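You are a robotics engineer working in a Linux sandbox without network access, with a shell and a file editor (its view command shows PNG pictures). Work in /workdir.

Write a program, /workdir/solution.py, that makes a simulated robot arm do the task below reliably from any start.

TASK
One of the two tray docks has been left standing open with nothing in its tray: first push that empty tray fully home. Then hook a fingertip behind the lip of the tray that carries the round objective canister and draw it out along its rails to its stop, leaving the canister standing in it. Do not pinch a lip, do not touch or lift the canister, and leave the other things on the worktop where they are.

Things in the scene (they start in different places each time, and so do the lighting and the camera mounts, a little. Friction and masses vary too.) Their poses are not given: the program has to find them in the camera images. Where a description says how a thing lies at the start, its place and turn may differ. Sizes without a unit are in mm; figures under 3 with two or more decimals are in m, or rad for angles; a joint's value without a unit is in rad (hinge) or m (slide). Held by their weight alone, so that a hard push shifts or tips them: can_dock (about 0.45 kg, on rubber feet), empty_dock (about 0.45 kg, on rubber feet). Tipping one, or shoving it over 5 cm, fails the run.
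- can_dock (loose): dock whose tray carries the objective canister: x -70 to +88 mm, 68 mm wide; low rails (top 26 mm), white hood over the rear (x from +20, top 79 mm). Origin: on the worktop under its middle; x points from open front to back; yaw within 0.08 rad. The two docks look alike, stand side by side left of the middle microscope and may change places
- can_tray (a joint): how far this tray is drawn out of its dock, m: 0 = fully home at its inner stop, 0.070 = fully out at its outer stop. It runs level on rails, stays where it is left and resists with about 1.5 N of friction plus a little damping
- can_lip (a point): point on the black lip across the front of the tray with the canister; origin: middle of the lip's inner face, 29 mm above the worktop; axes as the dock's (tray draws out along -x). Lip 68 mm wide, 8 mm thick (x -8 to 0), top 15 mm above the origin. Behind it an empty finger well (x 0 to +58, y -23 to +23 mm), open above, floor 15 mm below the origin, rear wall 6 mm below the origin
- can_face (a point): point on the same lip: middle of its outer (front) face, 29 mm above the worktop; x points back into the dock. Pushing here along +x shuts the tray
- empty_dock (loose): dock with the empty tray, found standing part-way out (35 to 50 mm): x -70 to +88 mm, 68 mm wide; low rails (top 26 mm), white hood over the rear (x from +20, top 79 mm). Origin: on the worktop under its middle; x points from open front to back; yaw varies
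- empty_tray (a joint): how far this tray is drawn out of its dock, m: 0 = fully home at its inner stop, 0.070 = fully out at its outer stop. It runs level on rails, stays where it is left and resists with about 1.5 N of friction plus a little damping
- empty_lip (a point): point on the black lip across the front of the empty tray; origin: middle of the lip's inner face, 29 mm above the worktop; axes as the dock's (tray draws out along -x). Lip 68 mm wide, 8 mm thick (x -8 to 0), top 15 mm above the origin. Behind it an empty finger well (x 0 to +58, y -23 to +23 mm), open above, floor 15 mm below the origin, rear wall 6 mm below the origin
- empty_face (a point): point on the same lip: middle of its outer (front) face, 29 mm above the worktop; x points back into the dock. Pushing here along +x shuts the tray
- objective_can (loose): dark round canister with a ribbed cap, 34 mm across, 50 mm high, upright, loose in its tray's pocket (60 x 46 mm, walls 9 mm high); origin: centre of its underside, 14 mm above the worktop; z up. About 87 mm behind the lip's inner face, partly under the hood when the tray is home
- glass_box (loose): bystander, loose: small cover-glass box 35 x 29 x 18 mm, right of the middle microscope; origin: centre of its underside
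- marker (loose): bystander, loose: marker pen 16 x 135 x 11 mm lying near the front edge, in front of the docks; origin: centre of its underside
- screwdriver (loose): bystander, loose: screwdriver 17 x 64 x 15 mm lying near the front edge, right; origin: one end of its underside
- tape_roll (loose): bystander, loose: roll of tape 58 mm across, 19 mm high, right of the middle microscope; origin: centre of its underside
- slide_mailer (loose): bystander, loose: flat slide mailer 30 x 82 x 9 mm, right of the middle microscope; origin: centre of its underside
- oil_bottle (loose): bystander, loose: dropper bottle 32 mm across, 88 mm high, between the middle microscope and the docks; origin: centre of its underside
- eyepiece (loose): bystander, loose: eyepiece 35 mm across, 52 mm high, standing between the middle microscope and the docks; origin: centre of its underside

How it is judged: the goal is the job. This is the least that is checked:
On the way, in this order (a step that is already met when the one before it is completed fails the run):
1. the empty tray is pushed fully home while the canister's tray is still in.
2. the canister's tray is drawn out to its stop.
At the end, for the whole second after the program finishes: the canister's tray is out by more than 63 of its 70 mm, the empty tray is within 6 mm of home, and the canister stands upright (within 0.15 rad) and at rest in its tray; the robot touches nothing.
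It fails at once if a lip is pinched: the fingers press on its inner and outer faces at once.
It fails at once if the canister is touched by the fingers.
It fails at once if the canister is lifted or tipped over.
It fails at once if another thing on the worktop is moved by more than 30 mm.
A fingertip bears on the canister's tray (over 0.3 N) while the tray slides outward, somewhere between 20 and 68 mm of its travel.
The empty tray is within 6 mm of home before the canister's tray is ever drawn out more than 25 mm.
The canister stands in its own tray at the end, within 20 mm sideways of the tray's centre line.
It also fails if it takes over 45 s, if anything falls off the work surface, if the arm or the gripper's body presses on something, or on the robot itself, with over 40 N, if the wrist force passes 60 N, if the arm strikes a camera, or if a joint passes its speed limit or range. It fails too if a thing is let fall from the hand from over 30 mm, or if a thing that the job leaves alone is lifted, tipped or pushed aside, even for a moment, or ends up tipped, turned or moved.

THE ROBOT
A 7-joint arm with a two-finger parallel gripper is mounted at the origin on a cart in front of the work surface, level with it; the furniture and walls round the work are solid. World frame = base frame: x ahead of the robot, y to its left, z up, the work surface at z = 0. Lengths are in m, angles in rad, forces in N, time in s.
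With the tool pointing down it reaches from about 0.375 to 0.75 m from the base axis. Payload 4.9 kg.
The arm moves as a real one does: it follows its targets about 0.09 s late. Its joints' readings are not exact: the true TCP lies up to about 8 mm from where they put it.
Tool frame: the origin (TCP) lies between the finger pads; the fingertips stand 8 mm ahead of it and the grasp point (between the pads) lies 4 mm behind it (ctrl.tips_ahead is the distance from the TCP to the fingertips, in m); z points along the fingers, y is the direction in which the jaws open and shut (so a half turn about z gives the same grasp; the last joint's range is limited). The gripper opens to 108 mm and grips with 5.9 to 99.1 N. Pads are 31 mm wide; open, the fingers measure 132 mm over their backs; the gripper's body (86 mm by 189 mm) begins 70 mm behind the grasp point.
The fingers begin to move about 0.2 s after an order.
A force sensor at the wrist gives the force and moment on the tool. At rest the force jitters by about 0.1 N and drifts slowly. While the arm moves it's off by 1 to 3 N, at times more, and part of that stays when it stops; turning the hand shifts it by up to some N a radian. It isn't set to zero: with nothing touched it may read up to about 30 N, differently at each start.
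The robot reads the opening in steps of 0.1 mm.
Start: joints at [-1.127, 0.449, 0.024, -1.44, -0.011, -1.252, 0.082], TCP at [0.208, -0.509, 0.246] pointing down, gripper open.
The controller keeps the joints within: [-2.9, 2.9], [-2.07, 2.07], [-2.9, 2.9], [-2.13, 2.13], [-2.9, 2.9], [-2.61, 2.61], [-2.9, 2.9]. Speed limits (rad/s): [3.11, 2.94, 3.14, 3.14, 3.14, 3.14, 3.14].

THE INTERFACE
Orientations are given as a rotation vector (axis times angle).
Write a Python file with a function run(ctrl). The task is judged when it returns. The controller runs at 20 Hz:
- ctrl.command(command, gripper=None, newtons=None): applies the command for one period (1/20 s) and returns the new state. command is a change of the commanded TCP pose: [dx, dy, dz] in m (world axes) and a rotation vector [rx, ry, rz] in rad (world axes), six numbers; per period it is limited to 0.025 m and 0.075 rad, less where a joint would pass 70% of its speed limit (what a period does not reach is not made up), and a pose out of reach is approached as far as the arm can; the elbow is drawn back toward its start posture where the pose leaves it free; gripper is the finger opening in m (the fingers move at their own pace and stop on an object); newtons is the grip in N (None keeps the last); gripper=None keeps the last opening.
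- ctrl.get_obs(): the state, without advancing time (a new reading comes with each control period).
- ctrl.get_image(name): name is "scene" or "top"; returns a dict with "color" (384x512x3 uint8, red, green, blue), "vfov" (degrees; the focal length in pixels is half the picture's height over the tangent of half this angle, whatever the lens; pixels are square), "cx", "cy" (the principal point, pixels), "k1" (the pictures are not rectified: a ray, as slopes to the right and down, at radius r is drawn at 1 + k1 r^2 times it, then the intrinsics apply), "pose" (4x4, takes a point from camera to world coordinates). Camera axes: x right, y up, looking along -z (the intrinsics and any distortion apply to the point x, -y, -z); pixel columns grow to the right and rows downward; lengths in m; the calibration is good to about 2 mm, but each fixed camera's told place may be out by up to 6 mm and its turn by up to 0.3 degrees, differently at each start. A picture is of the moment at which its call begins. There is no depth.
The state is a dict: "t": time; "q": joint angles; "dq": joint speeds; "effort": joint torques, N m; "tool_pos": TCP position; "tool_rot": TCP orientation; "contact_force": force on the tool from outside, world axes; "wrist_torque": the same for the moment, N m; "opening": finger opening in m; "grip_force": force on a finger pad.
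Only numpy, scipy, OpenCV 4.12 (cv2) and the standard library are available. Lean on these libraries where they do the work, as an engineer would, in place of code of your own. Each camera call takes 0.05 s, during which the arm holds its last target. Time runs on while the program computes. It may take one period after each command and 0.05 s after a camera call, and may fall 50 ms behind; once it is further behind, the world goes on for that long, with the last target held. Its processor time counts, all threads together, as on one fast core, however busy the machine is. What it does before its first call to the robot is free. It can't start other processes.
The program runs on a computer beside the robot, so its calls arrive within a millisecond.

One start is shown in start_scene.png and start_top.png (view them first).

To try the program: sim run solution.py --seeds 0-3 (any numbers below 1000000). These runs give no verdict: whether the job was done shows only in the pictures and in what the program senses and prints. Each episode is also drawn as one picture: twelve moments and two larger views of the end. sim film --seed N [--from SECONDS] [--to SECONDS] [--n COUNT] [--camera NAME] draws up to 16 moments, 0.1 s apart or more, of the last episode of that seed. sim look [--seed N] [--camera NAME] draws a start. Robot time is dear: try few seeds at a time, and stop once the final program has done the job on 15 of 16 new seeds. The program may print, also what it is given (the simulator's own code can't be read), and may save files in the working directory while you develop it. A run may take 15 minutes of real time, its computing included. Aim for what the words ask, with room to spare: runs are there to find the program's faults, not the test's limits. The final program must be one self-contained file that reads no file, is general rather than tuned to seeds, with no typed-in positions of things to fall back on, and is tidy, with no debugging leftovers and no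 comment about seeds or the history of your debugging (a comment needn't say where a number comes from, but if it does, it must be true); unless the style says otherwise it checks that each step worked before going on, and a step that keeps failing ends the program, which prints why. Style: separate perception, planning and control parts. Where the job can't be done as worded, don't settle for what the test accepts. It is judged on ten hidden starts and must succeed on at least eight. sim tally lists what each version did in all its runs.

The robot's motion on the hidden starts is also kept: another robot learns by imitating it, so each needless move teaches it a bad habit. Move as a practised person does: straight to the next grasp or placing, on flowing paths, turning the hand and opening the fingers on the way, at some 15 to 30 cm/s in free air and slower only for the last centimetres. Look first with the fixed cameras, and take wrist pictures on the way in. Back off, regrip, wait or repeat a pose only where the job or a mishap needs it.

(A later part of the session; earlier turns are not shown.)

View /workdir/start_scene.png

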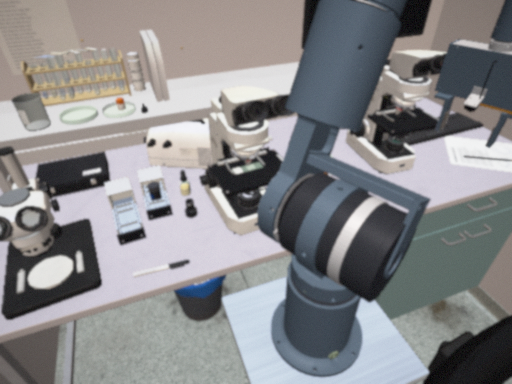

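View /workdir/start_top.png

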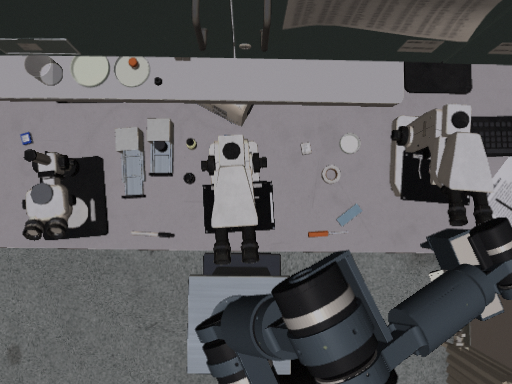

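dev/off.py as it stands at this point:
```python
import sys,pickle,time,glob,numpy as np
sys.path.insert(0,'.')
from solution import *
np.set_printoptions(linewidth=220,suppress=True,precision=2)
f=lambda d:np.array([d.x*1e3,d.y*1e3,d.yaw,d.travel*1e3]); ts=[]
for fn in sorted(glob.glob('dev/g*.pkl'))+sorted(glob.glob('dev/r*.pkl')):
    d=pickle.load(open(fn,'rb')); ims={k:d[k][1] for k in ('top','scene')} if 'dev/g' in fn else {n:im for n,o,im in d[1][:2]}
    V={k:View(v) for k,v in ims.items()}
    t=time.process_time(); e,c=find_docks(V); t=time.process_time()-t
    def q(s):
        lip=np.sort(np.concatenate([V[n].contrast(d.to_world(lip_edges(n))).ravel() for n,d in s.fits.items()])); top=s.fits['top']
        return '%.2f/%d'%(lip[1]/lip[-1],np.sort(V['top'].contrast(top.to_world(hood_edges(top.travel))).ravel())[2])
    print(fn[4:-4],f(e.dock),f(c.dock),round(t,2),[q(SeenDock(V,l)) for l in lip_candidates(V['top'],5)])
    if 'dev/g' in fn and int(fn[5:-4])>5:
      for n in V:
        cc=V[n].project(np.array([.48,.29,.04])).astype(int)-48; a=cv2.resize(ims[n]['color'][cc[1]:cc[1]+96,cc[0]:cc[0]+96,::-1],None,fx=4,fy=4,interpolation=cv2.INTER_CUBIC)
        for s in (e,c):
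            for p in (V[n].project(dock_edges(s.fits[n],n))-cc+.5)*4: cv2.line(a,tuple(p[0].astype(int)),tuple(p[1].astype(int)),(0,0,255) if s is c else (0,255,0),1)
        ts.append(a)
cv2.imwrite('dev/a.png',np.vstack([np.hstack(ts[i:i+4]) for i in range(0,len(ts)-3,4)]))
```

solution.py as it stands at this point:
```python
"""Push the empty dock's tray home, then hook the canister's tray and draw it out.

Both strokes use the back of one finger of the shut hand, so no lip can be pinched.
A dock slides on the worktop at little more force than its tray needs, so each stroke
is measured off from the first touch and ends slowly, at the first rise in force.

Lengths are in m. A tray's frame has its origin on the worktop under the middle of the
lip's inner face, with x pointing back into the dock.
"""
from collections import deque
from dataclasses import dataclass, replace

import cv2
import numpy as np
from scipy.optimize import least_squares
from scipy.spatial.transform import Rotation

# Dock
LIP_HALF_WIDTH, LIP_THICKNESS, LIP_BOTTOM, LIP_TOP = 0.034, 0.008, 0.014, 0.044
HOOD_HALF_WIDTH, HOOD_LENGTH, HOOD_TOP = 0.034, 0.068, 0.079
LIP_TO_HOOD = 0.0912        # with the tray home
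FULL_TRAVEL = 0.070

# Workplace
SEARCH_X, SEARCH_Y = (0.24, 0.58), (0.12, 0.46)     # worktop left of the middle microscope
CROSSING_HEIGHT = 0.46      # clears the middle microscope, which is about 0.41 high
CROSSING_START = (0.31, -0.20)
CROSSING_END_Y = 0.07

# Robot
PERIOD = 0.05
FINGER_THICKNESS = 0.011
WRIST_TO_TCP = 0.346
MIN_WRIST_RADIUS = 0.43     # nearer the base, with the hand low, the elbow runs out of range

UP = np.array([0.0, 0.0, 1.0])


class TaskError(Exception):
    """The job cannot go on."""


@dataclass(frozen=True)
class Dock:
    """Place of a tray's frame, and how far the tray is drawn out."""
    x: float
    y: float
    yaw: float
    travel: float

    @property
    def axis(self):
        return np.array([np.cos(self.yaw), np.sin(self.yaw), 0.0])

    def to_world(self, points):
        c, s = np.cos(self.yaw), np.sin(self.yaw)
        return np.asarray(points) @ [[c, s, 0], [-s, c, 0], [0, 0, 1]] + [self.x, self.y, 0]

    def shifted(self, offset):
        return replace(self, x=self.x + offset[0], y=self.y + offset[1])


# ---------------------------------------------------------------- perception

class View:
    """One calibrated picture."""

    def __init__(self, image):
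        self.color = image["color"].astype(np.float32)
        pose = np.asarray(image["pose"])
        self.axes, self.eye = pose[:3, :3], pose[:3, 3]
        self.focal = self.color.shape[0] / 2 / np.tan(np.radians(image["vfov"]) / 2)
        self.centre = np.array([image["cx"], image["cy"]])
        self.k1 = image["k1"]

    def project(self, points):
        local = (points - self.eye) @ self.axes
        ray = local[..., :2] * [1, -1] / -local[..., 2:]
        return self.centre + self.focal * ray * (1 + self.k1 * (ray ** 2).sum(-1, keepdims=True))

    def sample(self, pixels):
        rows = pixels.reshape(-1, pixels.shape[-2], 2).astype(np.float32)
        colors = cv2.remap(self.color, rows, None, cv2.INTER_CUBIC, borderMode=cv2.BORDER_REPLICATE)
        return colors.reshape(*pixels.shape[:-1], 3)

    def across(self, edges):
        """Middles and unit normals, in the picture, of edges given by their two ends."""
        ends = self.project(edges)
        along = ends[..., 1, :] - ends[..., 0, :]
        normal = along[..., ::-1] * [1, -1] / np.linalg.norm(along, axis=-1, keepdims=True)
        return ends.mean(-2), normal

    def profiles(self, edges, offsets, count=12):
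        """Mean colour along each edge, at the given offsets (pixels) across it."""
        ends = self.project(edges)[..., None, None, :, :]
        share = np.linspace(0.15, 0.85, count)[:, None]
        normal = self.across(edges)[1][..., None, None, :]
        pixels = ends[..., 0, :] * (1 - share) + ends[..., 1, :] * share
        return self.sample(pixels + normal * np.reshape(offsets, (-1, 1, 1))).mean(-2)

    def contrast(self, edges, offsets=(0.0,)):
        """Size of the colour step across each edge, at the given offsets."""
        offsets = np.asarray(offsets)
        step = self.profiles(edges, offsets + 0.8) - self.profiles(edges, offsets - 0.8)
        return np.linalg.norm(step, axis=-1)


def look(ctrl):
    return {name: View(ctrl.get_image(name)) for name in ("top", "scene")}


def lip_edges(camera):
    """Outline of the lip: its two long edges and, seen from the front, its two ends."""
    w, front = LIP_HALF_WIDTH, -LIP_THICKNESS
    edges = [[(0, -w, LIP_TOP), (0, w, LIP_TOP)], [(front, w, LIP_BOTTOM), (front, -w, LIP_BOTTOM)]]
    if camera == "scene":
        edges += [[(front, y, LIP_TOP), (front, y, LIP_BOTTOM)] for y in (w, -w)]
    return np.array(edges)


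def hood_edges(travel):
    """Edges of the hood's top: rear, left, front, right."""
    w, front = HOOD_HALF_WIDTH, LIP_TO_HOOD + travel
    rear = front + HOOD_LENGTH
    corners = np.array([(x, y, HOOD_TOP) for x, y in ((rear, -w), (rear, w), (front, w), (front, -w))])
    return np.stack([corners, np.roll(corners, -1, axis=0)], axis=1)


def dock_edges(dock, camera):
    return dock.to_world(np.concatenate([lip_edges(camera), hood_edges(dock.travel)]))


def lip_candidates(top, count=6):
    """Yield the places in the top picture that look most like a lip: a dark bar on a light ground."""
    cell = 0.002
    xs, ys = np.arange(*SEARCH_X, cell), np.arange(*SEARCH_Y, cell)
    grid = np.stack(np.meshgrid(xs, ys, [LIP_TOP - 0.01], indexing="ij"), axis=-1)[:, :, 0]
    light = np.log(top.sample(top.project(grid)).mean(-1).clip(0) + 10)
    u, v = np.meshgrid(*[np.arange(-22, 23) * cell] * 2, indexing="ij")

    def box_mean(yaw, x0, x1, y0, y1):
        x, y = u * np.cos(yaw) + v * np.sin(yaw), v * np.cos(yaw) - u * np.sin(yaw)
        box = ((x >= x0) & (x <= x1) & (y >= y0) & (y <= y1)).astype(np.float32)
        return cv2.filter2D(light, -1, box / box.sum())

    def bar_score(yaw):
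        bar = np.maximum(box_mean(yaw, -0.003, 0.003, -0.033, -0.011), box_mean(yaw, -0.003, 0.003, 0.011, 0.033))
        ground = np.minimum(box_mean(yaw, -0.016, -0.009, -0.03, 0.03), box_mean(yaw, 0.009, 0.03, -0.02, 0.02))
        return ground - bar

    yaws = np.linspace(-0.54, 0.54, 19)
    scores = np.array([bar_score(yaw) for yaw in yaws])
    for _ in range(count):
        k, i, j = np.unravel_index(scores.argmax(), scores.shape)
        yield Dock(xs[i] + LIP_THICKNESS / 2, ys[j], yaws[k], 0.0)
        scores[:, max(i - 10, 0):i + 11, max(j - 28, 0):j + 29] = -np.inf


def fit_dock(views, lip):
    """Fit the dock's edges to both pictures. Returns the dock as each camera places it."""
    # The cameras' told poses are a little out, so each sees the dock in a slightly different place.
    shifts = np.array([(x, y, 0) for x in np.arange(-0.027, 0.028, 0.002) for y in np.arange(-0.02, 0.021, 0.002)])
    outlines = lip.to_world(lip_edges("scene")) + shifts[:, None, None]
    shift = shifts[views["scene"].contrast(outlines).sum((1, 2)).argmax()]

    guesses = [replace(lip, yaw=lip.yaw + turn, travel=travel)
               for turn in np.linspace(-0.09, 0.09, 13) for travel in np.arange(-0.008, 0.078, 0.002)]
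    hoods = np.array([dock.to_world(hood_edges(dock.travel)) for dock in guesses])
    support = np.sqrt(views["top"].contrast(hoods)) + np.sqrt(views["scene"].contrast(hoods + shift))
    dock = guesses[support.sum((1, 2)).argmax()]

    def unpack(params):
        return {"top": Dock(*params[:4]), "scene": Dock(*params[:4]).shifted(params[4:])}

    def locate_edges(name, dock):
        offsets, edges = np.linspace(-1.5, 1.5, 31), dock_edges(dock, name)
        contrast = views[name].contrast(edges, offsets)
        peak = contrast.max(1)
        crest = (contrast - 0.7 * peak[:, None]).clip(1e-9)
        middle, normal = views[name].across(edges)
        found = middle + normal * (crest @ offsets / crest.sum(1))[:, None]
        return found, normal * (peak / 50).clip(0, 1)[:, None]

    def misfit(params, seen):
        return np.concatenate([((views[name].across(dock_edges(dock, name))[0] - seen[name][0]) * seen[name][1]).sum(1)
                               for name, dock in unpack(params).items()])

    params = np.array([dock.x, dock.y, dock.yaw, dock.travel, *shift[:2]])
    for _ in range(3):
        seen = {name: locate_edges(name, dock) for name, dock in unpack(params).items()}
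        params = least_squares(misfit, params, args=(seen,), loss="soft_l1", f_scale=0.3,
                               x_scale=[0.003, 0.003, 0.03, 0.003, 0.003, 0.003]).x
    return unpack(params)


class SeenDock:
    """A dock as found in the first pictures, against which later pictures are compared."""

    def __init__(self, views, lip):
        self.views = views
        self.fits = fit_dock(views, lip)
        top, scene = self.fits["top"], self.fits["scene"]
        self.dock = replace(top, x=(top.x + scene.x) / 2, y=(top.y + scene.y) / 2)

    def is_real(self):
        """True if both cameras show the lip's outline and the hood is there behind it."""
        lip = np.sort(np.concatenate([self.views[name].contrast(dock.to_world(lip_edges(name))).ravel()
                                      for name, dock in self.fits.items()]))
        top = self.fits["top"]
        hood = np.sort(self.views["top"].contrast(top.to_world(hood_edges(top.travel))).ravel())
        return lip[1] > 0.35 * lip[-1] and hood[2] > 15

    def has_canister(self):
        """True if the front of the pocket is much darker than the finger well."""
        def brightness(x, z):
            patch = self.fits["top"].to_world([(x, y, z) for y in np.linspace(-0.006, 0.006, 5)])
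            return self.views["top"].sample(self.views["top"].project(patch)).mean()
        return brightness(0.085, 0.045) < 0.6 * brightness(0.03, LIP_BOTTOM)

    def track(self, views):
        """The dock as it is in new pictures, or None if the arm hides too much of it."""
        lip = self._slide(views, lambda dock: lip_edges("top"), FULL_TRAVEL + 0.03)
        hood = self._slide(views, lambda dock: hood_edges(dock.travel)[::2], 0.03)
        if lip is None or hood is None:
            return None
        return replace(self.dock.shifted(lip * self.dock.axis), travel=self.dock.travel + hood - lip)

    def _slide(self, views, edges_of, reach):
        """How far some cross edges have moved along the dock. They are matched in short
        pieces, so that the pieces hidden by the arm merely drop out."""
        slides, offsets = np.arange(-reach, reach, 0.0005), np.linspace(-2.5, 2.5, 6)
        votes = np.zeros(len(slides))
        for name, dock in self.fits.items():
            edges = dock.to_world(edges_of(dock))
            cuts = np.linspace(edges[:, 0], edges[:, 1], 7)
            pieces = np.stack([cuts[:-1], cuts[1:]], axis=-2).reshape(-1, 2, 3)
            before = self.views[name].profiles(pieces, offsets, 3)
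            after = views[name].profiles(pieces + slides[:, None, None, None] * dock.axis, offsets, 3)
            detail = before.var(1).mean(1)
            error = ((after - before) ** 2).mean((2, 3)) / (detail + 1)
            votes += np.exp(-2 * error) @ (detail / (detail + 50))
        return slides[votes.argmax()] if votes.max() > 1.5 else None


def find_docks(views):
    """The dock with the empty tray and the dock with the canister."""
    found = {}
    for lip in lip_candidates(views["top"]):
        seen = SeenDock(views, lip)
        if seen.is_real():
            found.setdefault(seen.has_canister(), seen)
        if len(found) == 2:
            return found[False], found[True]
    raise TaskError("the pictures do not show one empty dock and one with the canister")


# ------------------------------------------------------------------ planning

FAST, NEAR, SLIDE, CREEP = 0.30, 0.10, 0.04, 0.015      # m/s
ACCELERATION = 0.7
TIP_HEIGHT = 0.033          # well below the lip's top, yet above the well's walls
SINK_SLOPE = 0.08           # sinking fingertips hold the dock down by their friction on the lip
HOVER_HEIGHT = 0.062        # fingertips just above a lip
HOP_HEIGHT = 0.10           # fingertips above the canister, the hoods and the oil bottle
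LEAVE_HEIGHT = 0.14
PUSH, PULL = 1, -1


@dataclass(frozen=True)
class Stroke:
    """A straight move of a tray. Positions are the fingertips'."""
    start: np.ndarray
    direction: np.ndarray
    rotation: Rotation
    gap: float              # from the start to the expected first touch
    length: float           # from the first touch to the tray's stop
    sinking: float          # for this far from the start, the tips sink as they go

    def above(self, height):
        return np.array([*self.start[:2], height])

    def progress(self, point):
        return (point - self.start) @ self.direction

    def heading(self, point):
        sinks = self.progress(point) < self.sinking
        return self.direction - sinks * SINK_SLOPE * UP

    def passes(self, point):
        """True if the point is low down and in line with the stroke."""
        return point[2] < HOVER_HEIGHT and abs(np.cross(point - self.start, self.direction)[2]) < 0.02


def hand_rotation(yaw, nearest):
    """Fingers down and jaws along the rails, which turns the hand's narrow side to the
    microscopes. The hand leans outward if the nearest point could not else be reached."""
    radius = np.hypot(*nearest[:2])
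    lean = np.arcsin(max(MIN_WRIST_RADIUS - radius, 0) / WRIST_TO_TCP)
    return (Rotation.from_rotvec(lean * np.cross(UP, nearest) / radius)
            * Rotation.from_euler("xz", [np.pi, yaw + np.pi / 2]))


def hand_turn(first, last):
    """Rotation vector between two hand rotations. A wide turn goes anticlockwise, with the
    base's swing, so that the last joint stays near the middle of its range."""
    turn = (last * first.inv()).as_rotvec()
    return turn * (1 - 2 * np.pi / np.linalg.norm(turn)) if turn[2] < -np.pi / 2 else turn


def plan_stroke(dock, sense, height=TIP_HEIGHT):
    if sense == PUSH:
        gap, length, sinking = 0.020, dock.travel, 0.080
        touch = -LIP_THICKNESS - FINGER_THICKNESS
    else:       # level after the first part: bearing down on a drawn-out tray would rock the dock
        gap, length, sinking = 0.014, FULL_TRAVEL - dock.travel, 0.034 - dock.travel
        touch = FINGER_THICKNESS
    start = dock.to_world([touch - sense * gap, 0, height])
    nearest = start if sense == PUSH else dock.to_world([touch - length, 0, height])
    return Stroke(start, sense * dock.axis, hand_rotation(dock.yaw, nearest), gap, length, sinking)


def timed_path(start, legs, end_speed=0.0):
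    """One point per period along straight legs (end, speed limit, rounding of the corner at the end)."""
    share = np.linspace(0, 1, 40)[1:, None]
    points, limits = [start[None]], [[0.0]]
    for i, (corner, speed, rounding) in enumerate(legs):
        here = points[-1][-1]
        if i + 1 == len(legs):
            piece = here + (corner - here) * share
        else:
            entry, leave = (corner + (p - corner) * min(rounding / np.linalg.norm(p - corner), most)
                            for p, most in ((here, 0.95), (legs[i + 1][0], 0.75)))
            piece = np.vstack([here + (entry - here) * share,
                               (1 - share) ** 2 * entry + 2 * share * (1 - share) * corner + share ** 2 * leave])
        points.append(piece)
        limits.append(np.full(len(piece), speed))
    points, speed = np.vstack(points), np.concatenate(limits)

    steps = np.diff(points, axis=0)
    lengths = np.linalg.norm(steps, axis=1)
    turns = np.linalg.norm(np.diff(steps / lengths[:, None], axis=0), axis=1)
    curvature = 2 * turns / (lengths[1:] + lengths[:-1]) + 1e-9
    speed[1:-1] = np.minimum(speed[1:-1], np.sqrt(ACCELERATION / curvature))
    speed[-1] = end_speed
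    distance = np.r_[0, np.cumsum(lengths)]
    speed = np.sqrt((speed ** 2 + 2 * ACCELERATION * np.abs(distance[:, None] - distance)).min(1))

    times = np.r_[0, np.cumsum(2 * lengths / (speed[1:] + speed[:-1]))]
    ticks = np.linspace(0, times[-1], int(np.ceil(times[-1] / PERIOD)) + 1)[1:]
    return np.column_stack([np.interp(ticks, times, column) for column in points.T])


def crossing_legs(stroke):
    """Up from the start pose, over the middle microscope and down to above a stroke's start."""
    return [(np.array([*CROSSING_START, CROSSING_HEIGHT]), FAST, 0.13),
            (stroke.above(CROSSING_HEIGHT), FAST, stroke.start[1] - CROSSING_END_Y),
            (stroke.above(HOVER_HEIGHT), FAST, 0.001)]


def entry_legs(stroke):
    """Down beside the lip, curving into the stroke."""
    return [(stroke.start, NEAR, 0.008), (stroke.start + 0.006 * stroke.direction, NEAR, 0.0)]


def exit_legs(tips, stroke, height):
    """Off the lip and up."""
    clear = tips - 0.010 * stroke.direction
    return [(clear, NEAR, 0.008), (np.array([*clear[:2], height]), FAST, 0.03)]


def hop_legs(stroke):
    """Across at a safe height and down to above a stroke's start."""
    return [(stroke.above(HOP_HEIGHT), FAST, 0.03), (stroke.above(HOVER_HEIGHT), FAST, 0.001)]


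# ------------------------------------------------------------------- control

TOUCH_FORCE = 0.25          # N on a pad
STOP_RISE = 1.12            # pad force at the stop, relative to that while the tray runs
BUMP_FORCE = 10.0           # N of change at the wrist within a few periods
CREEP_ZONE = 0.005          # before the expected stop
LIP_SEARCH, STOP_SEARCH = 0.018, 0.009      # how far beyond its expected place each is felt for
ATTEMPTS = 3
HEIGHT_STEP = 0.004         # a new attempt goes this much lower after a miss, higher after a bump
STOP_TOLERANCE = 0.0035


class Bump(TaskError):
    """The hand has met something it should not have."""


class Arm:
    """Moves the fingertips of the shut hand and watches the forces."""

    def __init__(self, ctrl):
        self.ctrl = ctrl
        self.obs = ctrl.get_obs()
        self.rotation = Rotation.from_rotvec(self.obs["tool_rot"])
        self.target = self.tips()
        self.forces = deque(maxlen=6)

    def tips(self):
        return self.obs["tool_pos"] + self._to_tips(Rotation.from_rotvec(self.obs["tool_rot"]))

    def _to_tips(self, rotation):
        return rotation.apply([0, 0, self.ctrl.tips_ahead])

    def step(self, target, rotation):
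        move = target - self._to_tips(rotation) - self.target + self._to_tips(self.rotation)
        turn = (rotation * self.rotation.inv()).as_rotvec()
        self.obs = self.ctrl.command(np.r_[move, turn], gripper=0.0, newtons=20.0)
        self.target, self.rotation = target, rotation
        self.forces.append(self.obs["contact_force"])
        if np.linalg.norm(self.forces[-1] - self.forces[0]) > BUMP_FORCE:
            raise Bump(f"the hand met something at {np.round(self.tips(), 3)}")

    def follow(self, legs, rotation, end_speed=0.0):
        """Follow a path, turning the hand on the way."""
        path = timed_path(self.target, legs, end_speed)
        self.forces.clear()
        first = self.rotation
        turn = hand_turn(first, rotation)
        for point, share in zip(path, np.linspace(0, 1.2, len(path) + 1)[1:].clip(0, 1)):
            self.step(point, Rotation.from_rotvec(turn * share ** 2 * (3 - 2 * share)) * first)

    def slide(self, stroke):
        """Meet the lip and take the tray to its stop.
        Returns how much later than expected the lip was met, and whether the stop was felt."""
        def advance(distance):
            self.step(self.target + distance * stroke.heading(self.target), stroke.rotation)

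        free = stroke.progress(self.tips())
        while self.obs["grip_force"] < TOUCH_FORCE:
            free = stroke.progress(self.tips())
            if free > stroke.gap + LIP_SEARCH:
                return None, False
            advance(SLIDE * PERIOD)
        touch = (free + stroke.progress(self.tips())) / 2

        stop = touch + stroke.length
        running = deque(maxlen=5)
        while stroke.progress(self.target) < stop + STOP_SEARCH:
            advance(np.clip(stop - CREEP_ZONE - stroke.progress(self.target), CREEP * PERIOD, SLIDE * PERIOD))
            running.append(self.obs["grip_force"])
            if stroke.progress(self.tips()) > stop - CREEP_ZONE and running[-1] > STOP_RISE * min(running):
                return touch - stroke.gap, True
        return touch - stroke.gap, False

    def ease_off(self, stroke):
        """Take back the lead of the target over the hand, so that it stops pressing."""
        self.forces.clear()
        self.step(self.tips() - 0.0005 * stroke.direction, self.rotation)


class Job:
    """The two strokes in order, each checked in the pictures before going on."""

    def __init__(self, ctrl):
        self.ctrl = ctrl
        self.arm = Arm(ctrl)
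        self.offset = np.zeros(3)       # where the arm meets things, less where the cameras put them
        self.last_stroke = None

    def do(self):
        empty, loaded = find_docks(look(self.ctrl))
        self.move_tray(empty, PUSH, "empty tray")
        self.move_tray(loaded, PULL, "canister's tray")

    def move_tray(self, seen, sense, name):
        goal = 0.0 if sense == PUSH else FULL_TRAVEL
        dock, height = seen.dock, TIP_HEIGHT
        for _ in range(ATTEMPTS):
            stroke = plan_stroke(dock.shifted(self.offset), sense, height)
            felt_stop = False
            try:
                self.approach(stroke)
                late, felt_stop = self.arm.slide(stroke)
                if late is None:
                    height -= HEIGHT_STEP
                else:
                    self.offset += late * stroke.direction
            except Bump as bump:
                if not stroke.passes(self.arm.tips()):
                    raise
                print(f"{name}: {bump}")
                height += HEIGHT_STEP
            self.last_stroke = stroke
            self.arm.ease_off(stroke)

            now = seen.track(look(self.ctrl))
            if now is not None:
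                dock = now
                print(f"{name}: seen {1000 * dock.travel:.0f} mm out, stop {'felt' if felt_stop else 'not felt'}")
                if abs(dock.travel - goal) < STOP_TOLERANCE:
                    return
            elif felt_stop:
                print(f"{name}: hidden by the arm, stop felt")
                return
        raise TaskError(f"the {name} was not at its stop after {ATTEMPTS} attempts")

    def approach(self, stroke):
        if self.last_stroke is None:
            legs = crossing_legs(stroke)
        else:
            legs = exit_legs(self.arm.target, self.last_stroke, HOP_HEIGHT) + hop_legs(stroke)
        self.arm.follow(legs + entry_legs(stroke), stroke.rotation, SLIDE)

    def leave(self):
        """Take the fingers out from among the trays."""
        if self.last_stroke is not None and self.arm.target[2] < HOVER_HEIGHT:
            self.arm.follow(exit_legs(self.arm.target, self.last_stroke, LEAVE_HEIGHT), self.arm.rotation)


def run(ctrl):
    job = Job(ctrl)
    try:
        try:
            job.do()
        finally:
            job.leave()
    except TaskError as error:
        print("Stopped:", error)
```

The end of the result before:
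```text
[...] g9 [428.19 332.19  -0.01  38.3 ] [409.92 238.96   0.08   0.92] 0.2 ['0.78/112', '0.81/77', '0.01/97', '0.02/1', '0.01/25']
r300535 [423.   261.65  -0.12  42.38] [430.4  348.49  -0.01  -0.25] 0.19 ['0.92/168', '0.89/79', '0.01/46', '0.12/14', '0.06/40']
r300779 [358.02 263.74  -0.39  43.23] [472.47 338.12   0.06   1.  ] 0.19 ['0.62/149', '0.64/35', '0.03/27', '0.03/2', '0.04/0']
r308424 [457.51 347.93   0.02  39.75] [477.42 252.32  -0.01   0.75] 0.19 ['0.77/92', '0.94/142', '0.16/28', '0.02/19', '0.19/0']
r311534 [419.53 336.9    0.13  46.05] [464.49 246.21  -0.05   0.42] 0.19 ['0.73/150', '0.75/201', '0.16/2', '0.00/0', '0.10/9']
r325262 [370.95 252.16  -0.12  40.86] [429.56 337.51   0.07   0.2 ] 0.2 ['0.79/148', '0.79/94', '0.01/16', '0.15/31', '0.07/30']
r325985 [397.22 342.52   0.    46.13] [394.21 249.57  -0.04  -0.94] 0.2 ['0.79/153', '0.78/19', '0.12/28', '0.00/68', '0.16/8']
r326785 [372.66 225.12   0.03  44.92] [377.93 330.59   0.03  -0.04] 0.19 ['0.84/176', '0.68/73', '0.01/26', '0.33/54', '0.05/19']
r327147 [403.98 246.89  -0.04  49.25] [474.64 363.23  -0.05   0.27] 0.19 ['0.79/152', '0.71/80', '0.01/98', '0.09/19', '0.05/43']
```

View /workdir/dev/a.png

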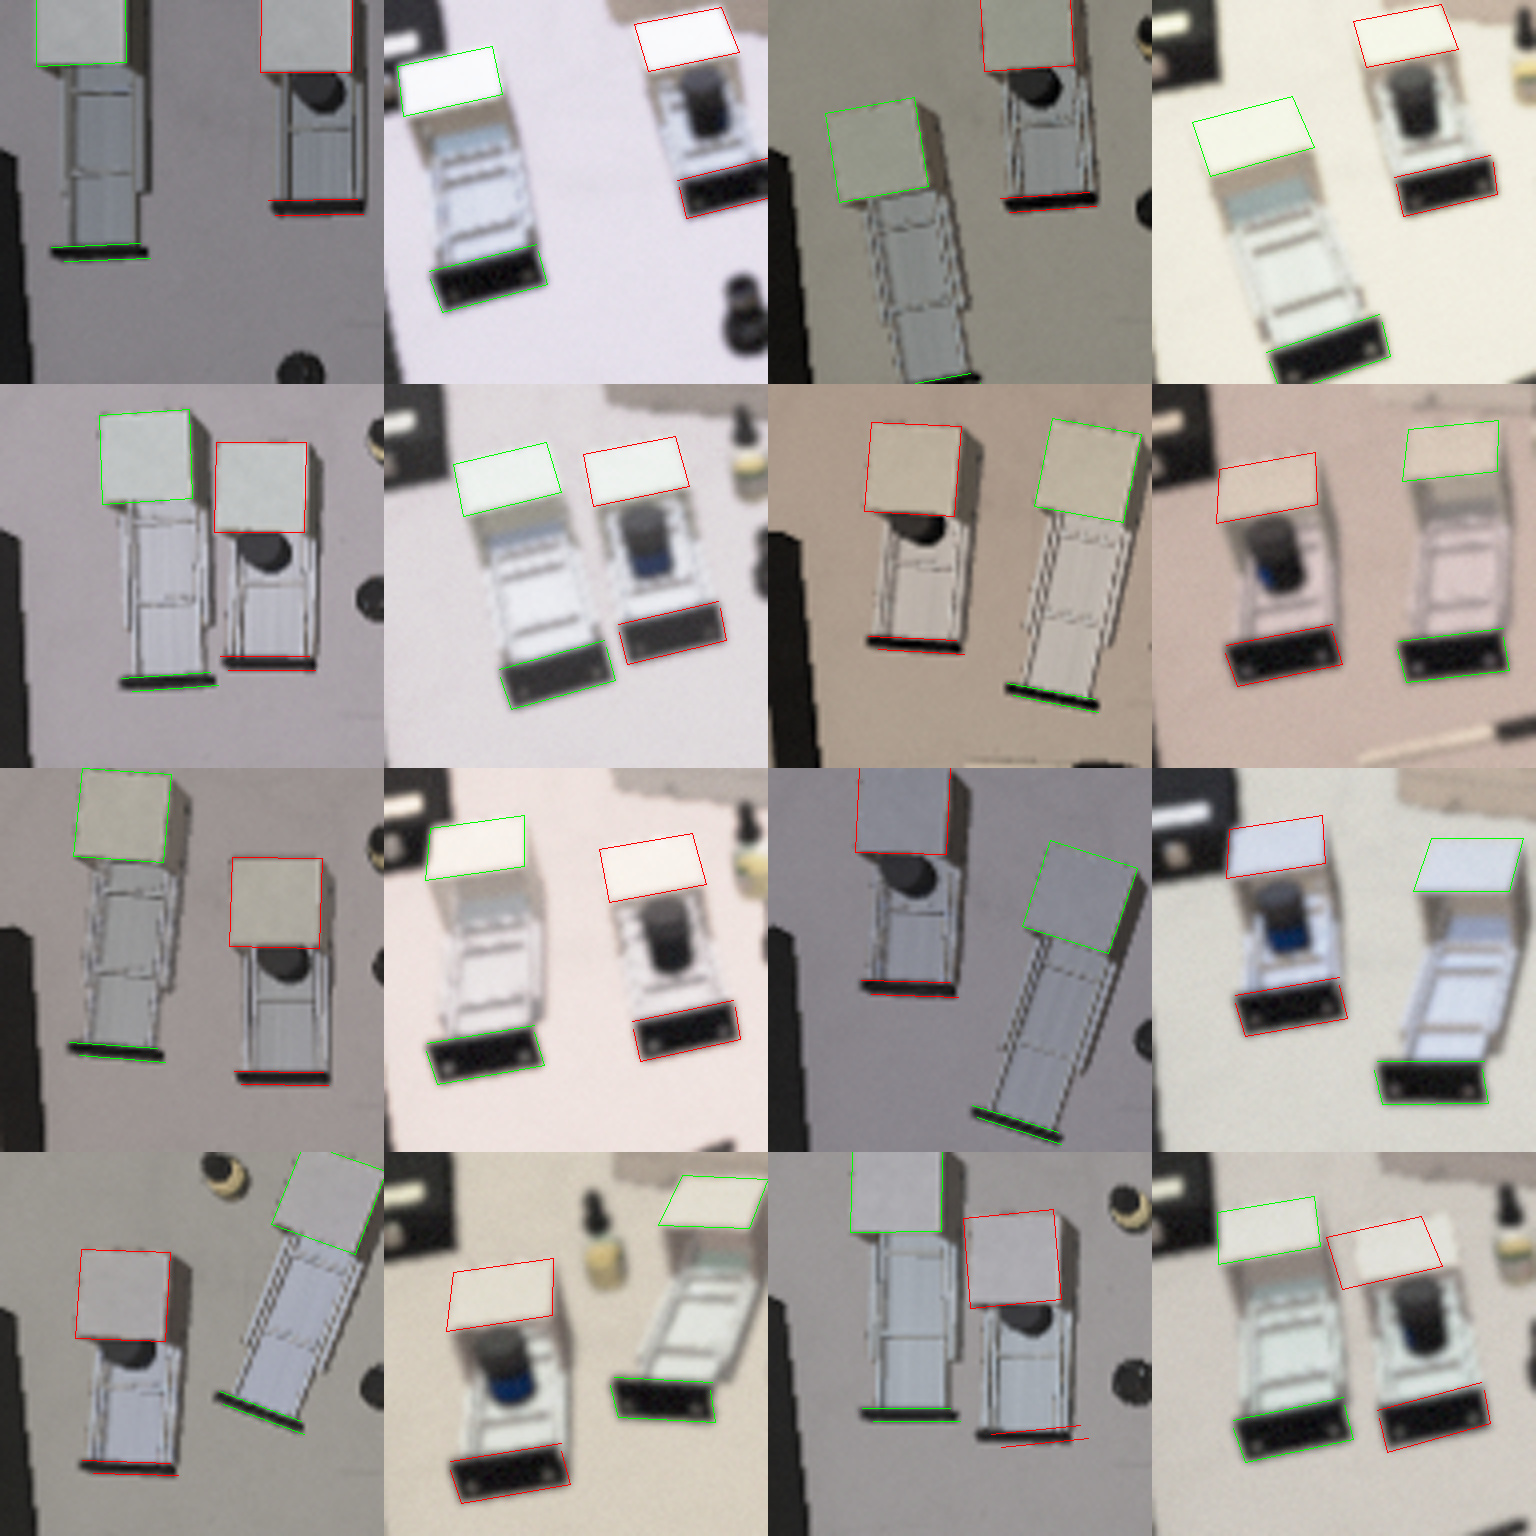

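```bash
cd /workdir; python3 - <<'E'
s=open('solution.py').read()
def rep(a,b):
    global s
    assert a in s,a
    s=s.replace(a,b)
rep('''two long edges and, seen from the front, its two ends."""''','''two long edges, then its two ends as this camera sees them."""''')
rep('''for y in (w, -w)]
    return np.array(edges)''','''for y in (w, -w)]
    else:
        edges += [[(0, y, z), (front, y, z)] for y, z in ((w, LIP_TOP), (-w, LIP_BOTTOM))]
    return np.array(edges)''')
rep('''    # The cameras' told poses''','''    guesses = [replace(lip, yaw=lip.yaw + turn).shifted(lip.to_world([x, y, 0]) - lip.to_world([0, 0, 0]))
               for turn in np.linspace(-0.06, 0.06, 5) for x in np.linspace(-0.002, 0.002, 3)
               for y in np.linspace(-0.015, 0.015, 21)]
    outlines = np.array([guess.to_world(lip_edges("top")) for guess in guesses])
    lip = guesses[views["top"].contrast(outlines).sum((1, 2)).argmax()]

    # The cameras' told poses''')
rep('lambda dock: lip_edges("top"),','lambda dock: lip_edges("top")[:2],')
rep("return lip[1] > 0.35 * lip[-1] and hood[2] > 15","return lip[2] > 0.35 * lip[-2] and hood[2] > 15")
open('solution.py','w').write(s)
E
sed -i 's|lip\[1\]/lip\[-1\]|lip[2]/lip[-2]|' dev/off.py; python3 dev/off.py
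cat > dev/rob.py <<'E'
# stress: perturb told poses, gains and noise; the top-camera fit should not jump
import sys,pickle,glob,numpy as np
sys.path.insert(0,'.')
from solution import *
rng=np.random.default_rng(0); worst=np.zeros(4); bad=0;n=0
for fn in sorted(glob.glob('dev/g*.pkl'))+sorted(glob.glob('dev/r*.pkl')):
    d=pickle.load(open(fn,'rb')); ims={k:d[k][1] for k in ('top','scene')} if 'dev/g' in fn else {n:im for n,o,im in d[1][:2]}
    ref=find_docks({k:View(v) for k,v in ims.items()})
    for t in range(8):
        V={};sh=0
        for k,im in ims.items():
            P=im['pose'].copy(); s=np.r_[rng.uniform(-.004,.004,2),0]; P[:3,3]+=s; sh=sh+s/2
            V[k]=View({**im,'pose':P,'color':(im['color']*rng.uniform(.6,1.15)+rng.normal(0,2,im['color'].shape)).clip(0,255).astype(np.uint8)})
        n+=1
        try: got=find_docks(V)
        except TaskError: print('fail',fn); bad+=1; continue
        for a,b in zip(ref,got):
            e=np.abs(np.array(list(vars(a.dock.shifted(sh)).values()))-list(vars(b.dock).values()))
            if (e>[.002,.002,.02,.002]).any(): print(fn,e.round(4)); bad+=1
            worst=np.maximum(worst,e)
print(n,bad,worst)
E
python3 dev/rob.py
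```

```text
g0 [372.67 224.7    0.03  44.93] [377.98 331.38   0.02  -0.09] 0.23 ['0.91/174', '0.78/73', '0.01/40', '0.43/50', '0.45/1']
g1 [371.09 253.09  -0.12  40.82] [429.54 337.68   0.07   0.21] 0.23 ['0.82/150', '0.84/94', '0.03/36', '0.34/51', '0.08/1']
g10 [435.8  361.3    0.03  41.46] [470.92 193.02   0.02  -0.09] 0.28 ['0.82/113', '0.85/178', '0.01/0', '0.03/47', '0.29/33']
g11 [340.41 314.73   0.18  50.02] [482.33 223.81   0.07   0.73] 0.22 ['0.94/106', '0.90/84', '0.01/2', '0.22/26', '0.06/0']
g12 [404.16 310.87   0.08  36.96] [420.58 232.54   0.02  -1.18] 0.32 ['0.75/50', '0.81/166', '0.03/89', '0.11/51', '0.21/0']
g13 [390.94 227.27  -0.2   41.93] [432.45 333.97  -0.06  -0.55] 0.32 ['0.71/138', '0.68/37', '0.03/13', '0.63/0', '0.07/26']
g2 [427.61 345.89   0.04  43.89] [460.46 249.59  -0.08  -0.05] 0.28 ['0.65/67', '0.59/210', '0.17/24', '0.01/28', '0.33/53']
g3 [419.44 337.79   0.13  46.02] [464.63 247.33  -0.06   0.3 ] 0.27 ['0.78/152', '0.76/204', '0.18/17', '0.01/1', '0.24/9']
g4 [404.02 247.72  -0.05  49.33] [474.87 364.81  -0.05   0.11] 0.25 ['0.86/134', '0.78/82', '0.03/53', '0.03/20', '0.03/59']
g5 [423.18 262.73  -0.12  42.35] [430.54 349.64  -0.02  -0.31] 0.31 ['0.93/169', '0.89/79', '0.01/45', '0.49/14', '0.04/1']
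g6 [419.11 355.7   -0.06  46.5 ] [400.71 225.22   0.01  -0.66] 0.31 ['0.91/88', '0.91/110', '0.05/0', '0.01/44', '0.60/9']
g7 [358.79 244.47  -0.28  47.25] [462.69 331.8   -0.01   0.67] 0.31 ['0.92/116', '0.89/39', '0.40/37', '0.04/13', '0.03/29']
g8 [427.98 238.67  -0.37  40.5 ] [386.23 341.95  -0.06  -1.05] 0.31 ['0.82/135', '0.90/37', '0.29/3', '0.02/33', '0.59/1']
g9 [428.23 333.09  -0.02  38.26] [409.95 244.5   -0.03   0.31] 0.31 ['0.79/163', '0.93/78', '0.03/40', '0.06/100', '0.05/4']
r300535 [423.17 262.72  -0.12  42.35] [430.54 349.61  -0.02  -0.31] 0.31 ['0.93/170', '0.90/80', '0.02/46', '0.50/14', '0.04/1']
r300779 [358.33 264.3   -0.39  43.21] [472.46 338.67   0.06   0.97] 0.31 ['0.79/149', '0.75/34', '0.03/6', '0.27/17', '0.06/0']
r308424 [457.53 348.65   0.02  39.72] [477.42 252.37  -0.01   0.75] 0.31 ['0.93/93', '0.95/142', '0.28/18', '0.06/19', '0.15/2']
r311534 [419.44 337.8    0.13  46.02] [464.62 247.34  -0.06   0.35] 0.31 ['0.78/151', '0.76/206', '0.40/30', '0.02/1', '0.25/9']
r325262 [371.09 253.1   -0.12  40.83] [429.55 337.71   0.07   0.2 ] 0.31 ['0.82/149', '0.83/95', '0.02/36', '0.34/51', '0.08/0']
r325985 [397.16 351.06   0.    47.48] [394.21 249.59  -0.04  -0.93] 0.31 ['0.79/153', '0.90/118', '0.22/27', '0.03/103', '0.48/27']
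r326785 [372.66 224.7    0.03  44.94] [377.97 331.41   0.02  -0.07] 0.31 ['0.91/173', '0.78/73', '0.01/42', '0.42/49', '0.42/1']
r327147 [404.02 247.71  -0.05  49.31] [474.88 364.81  -0.05   0.09] 0.31 ['0.86/133', '0.77/82', '0.01/51', '0.04/20', '0.03/58']
176 0 [0.00014735 0.00013978 0.00433689 0.00069206]
```

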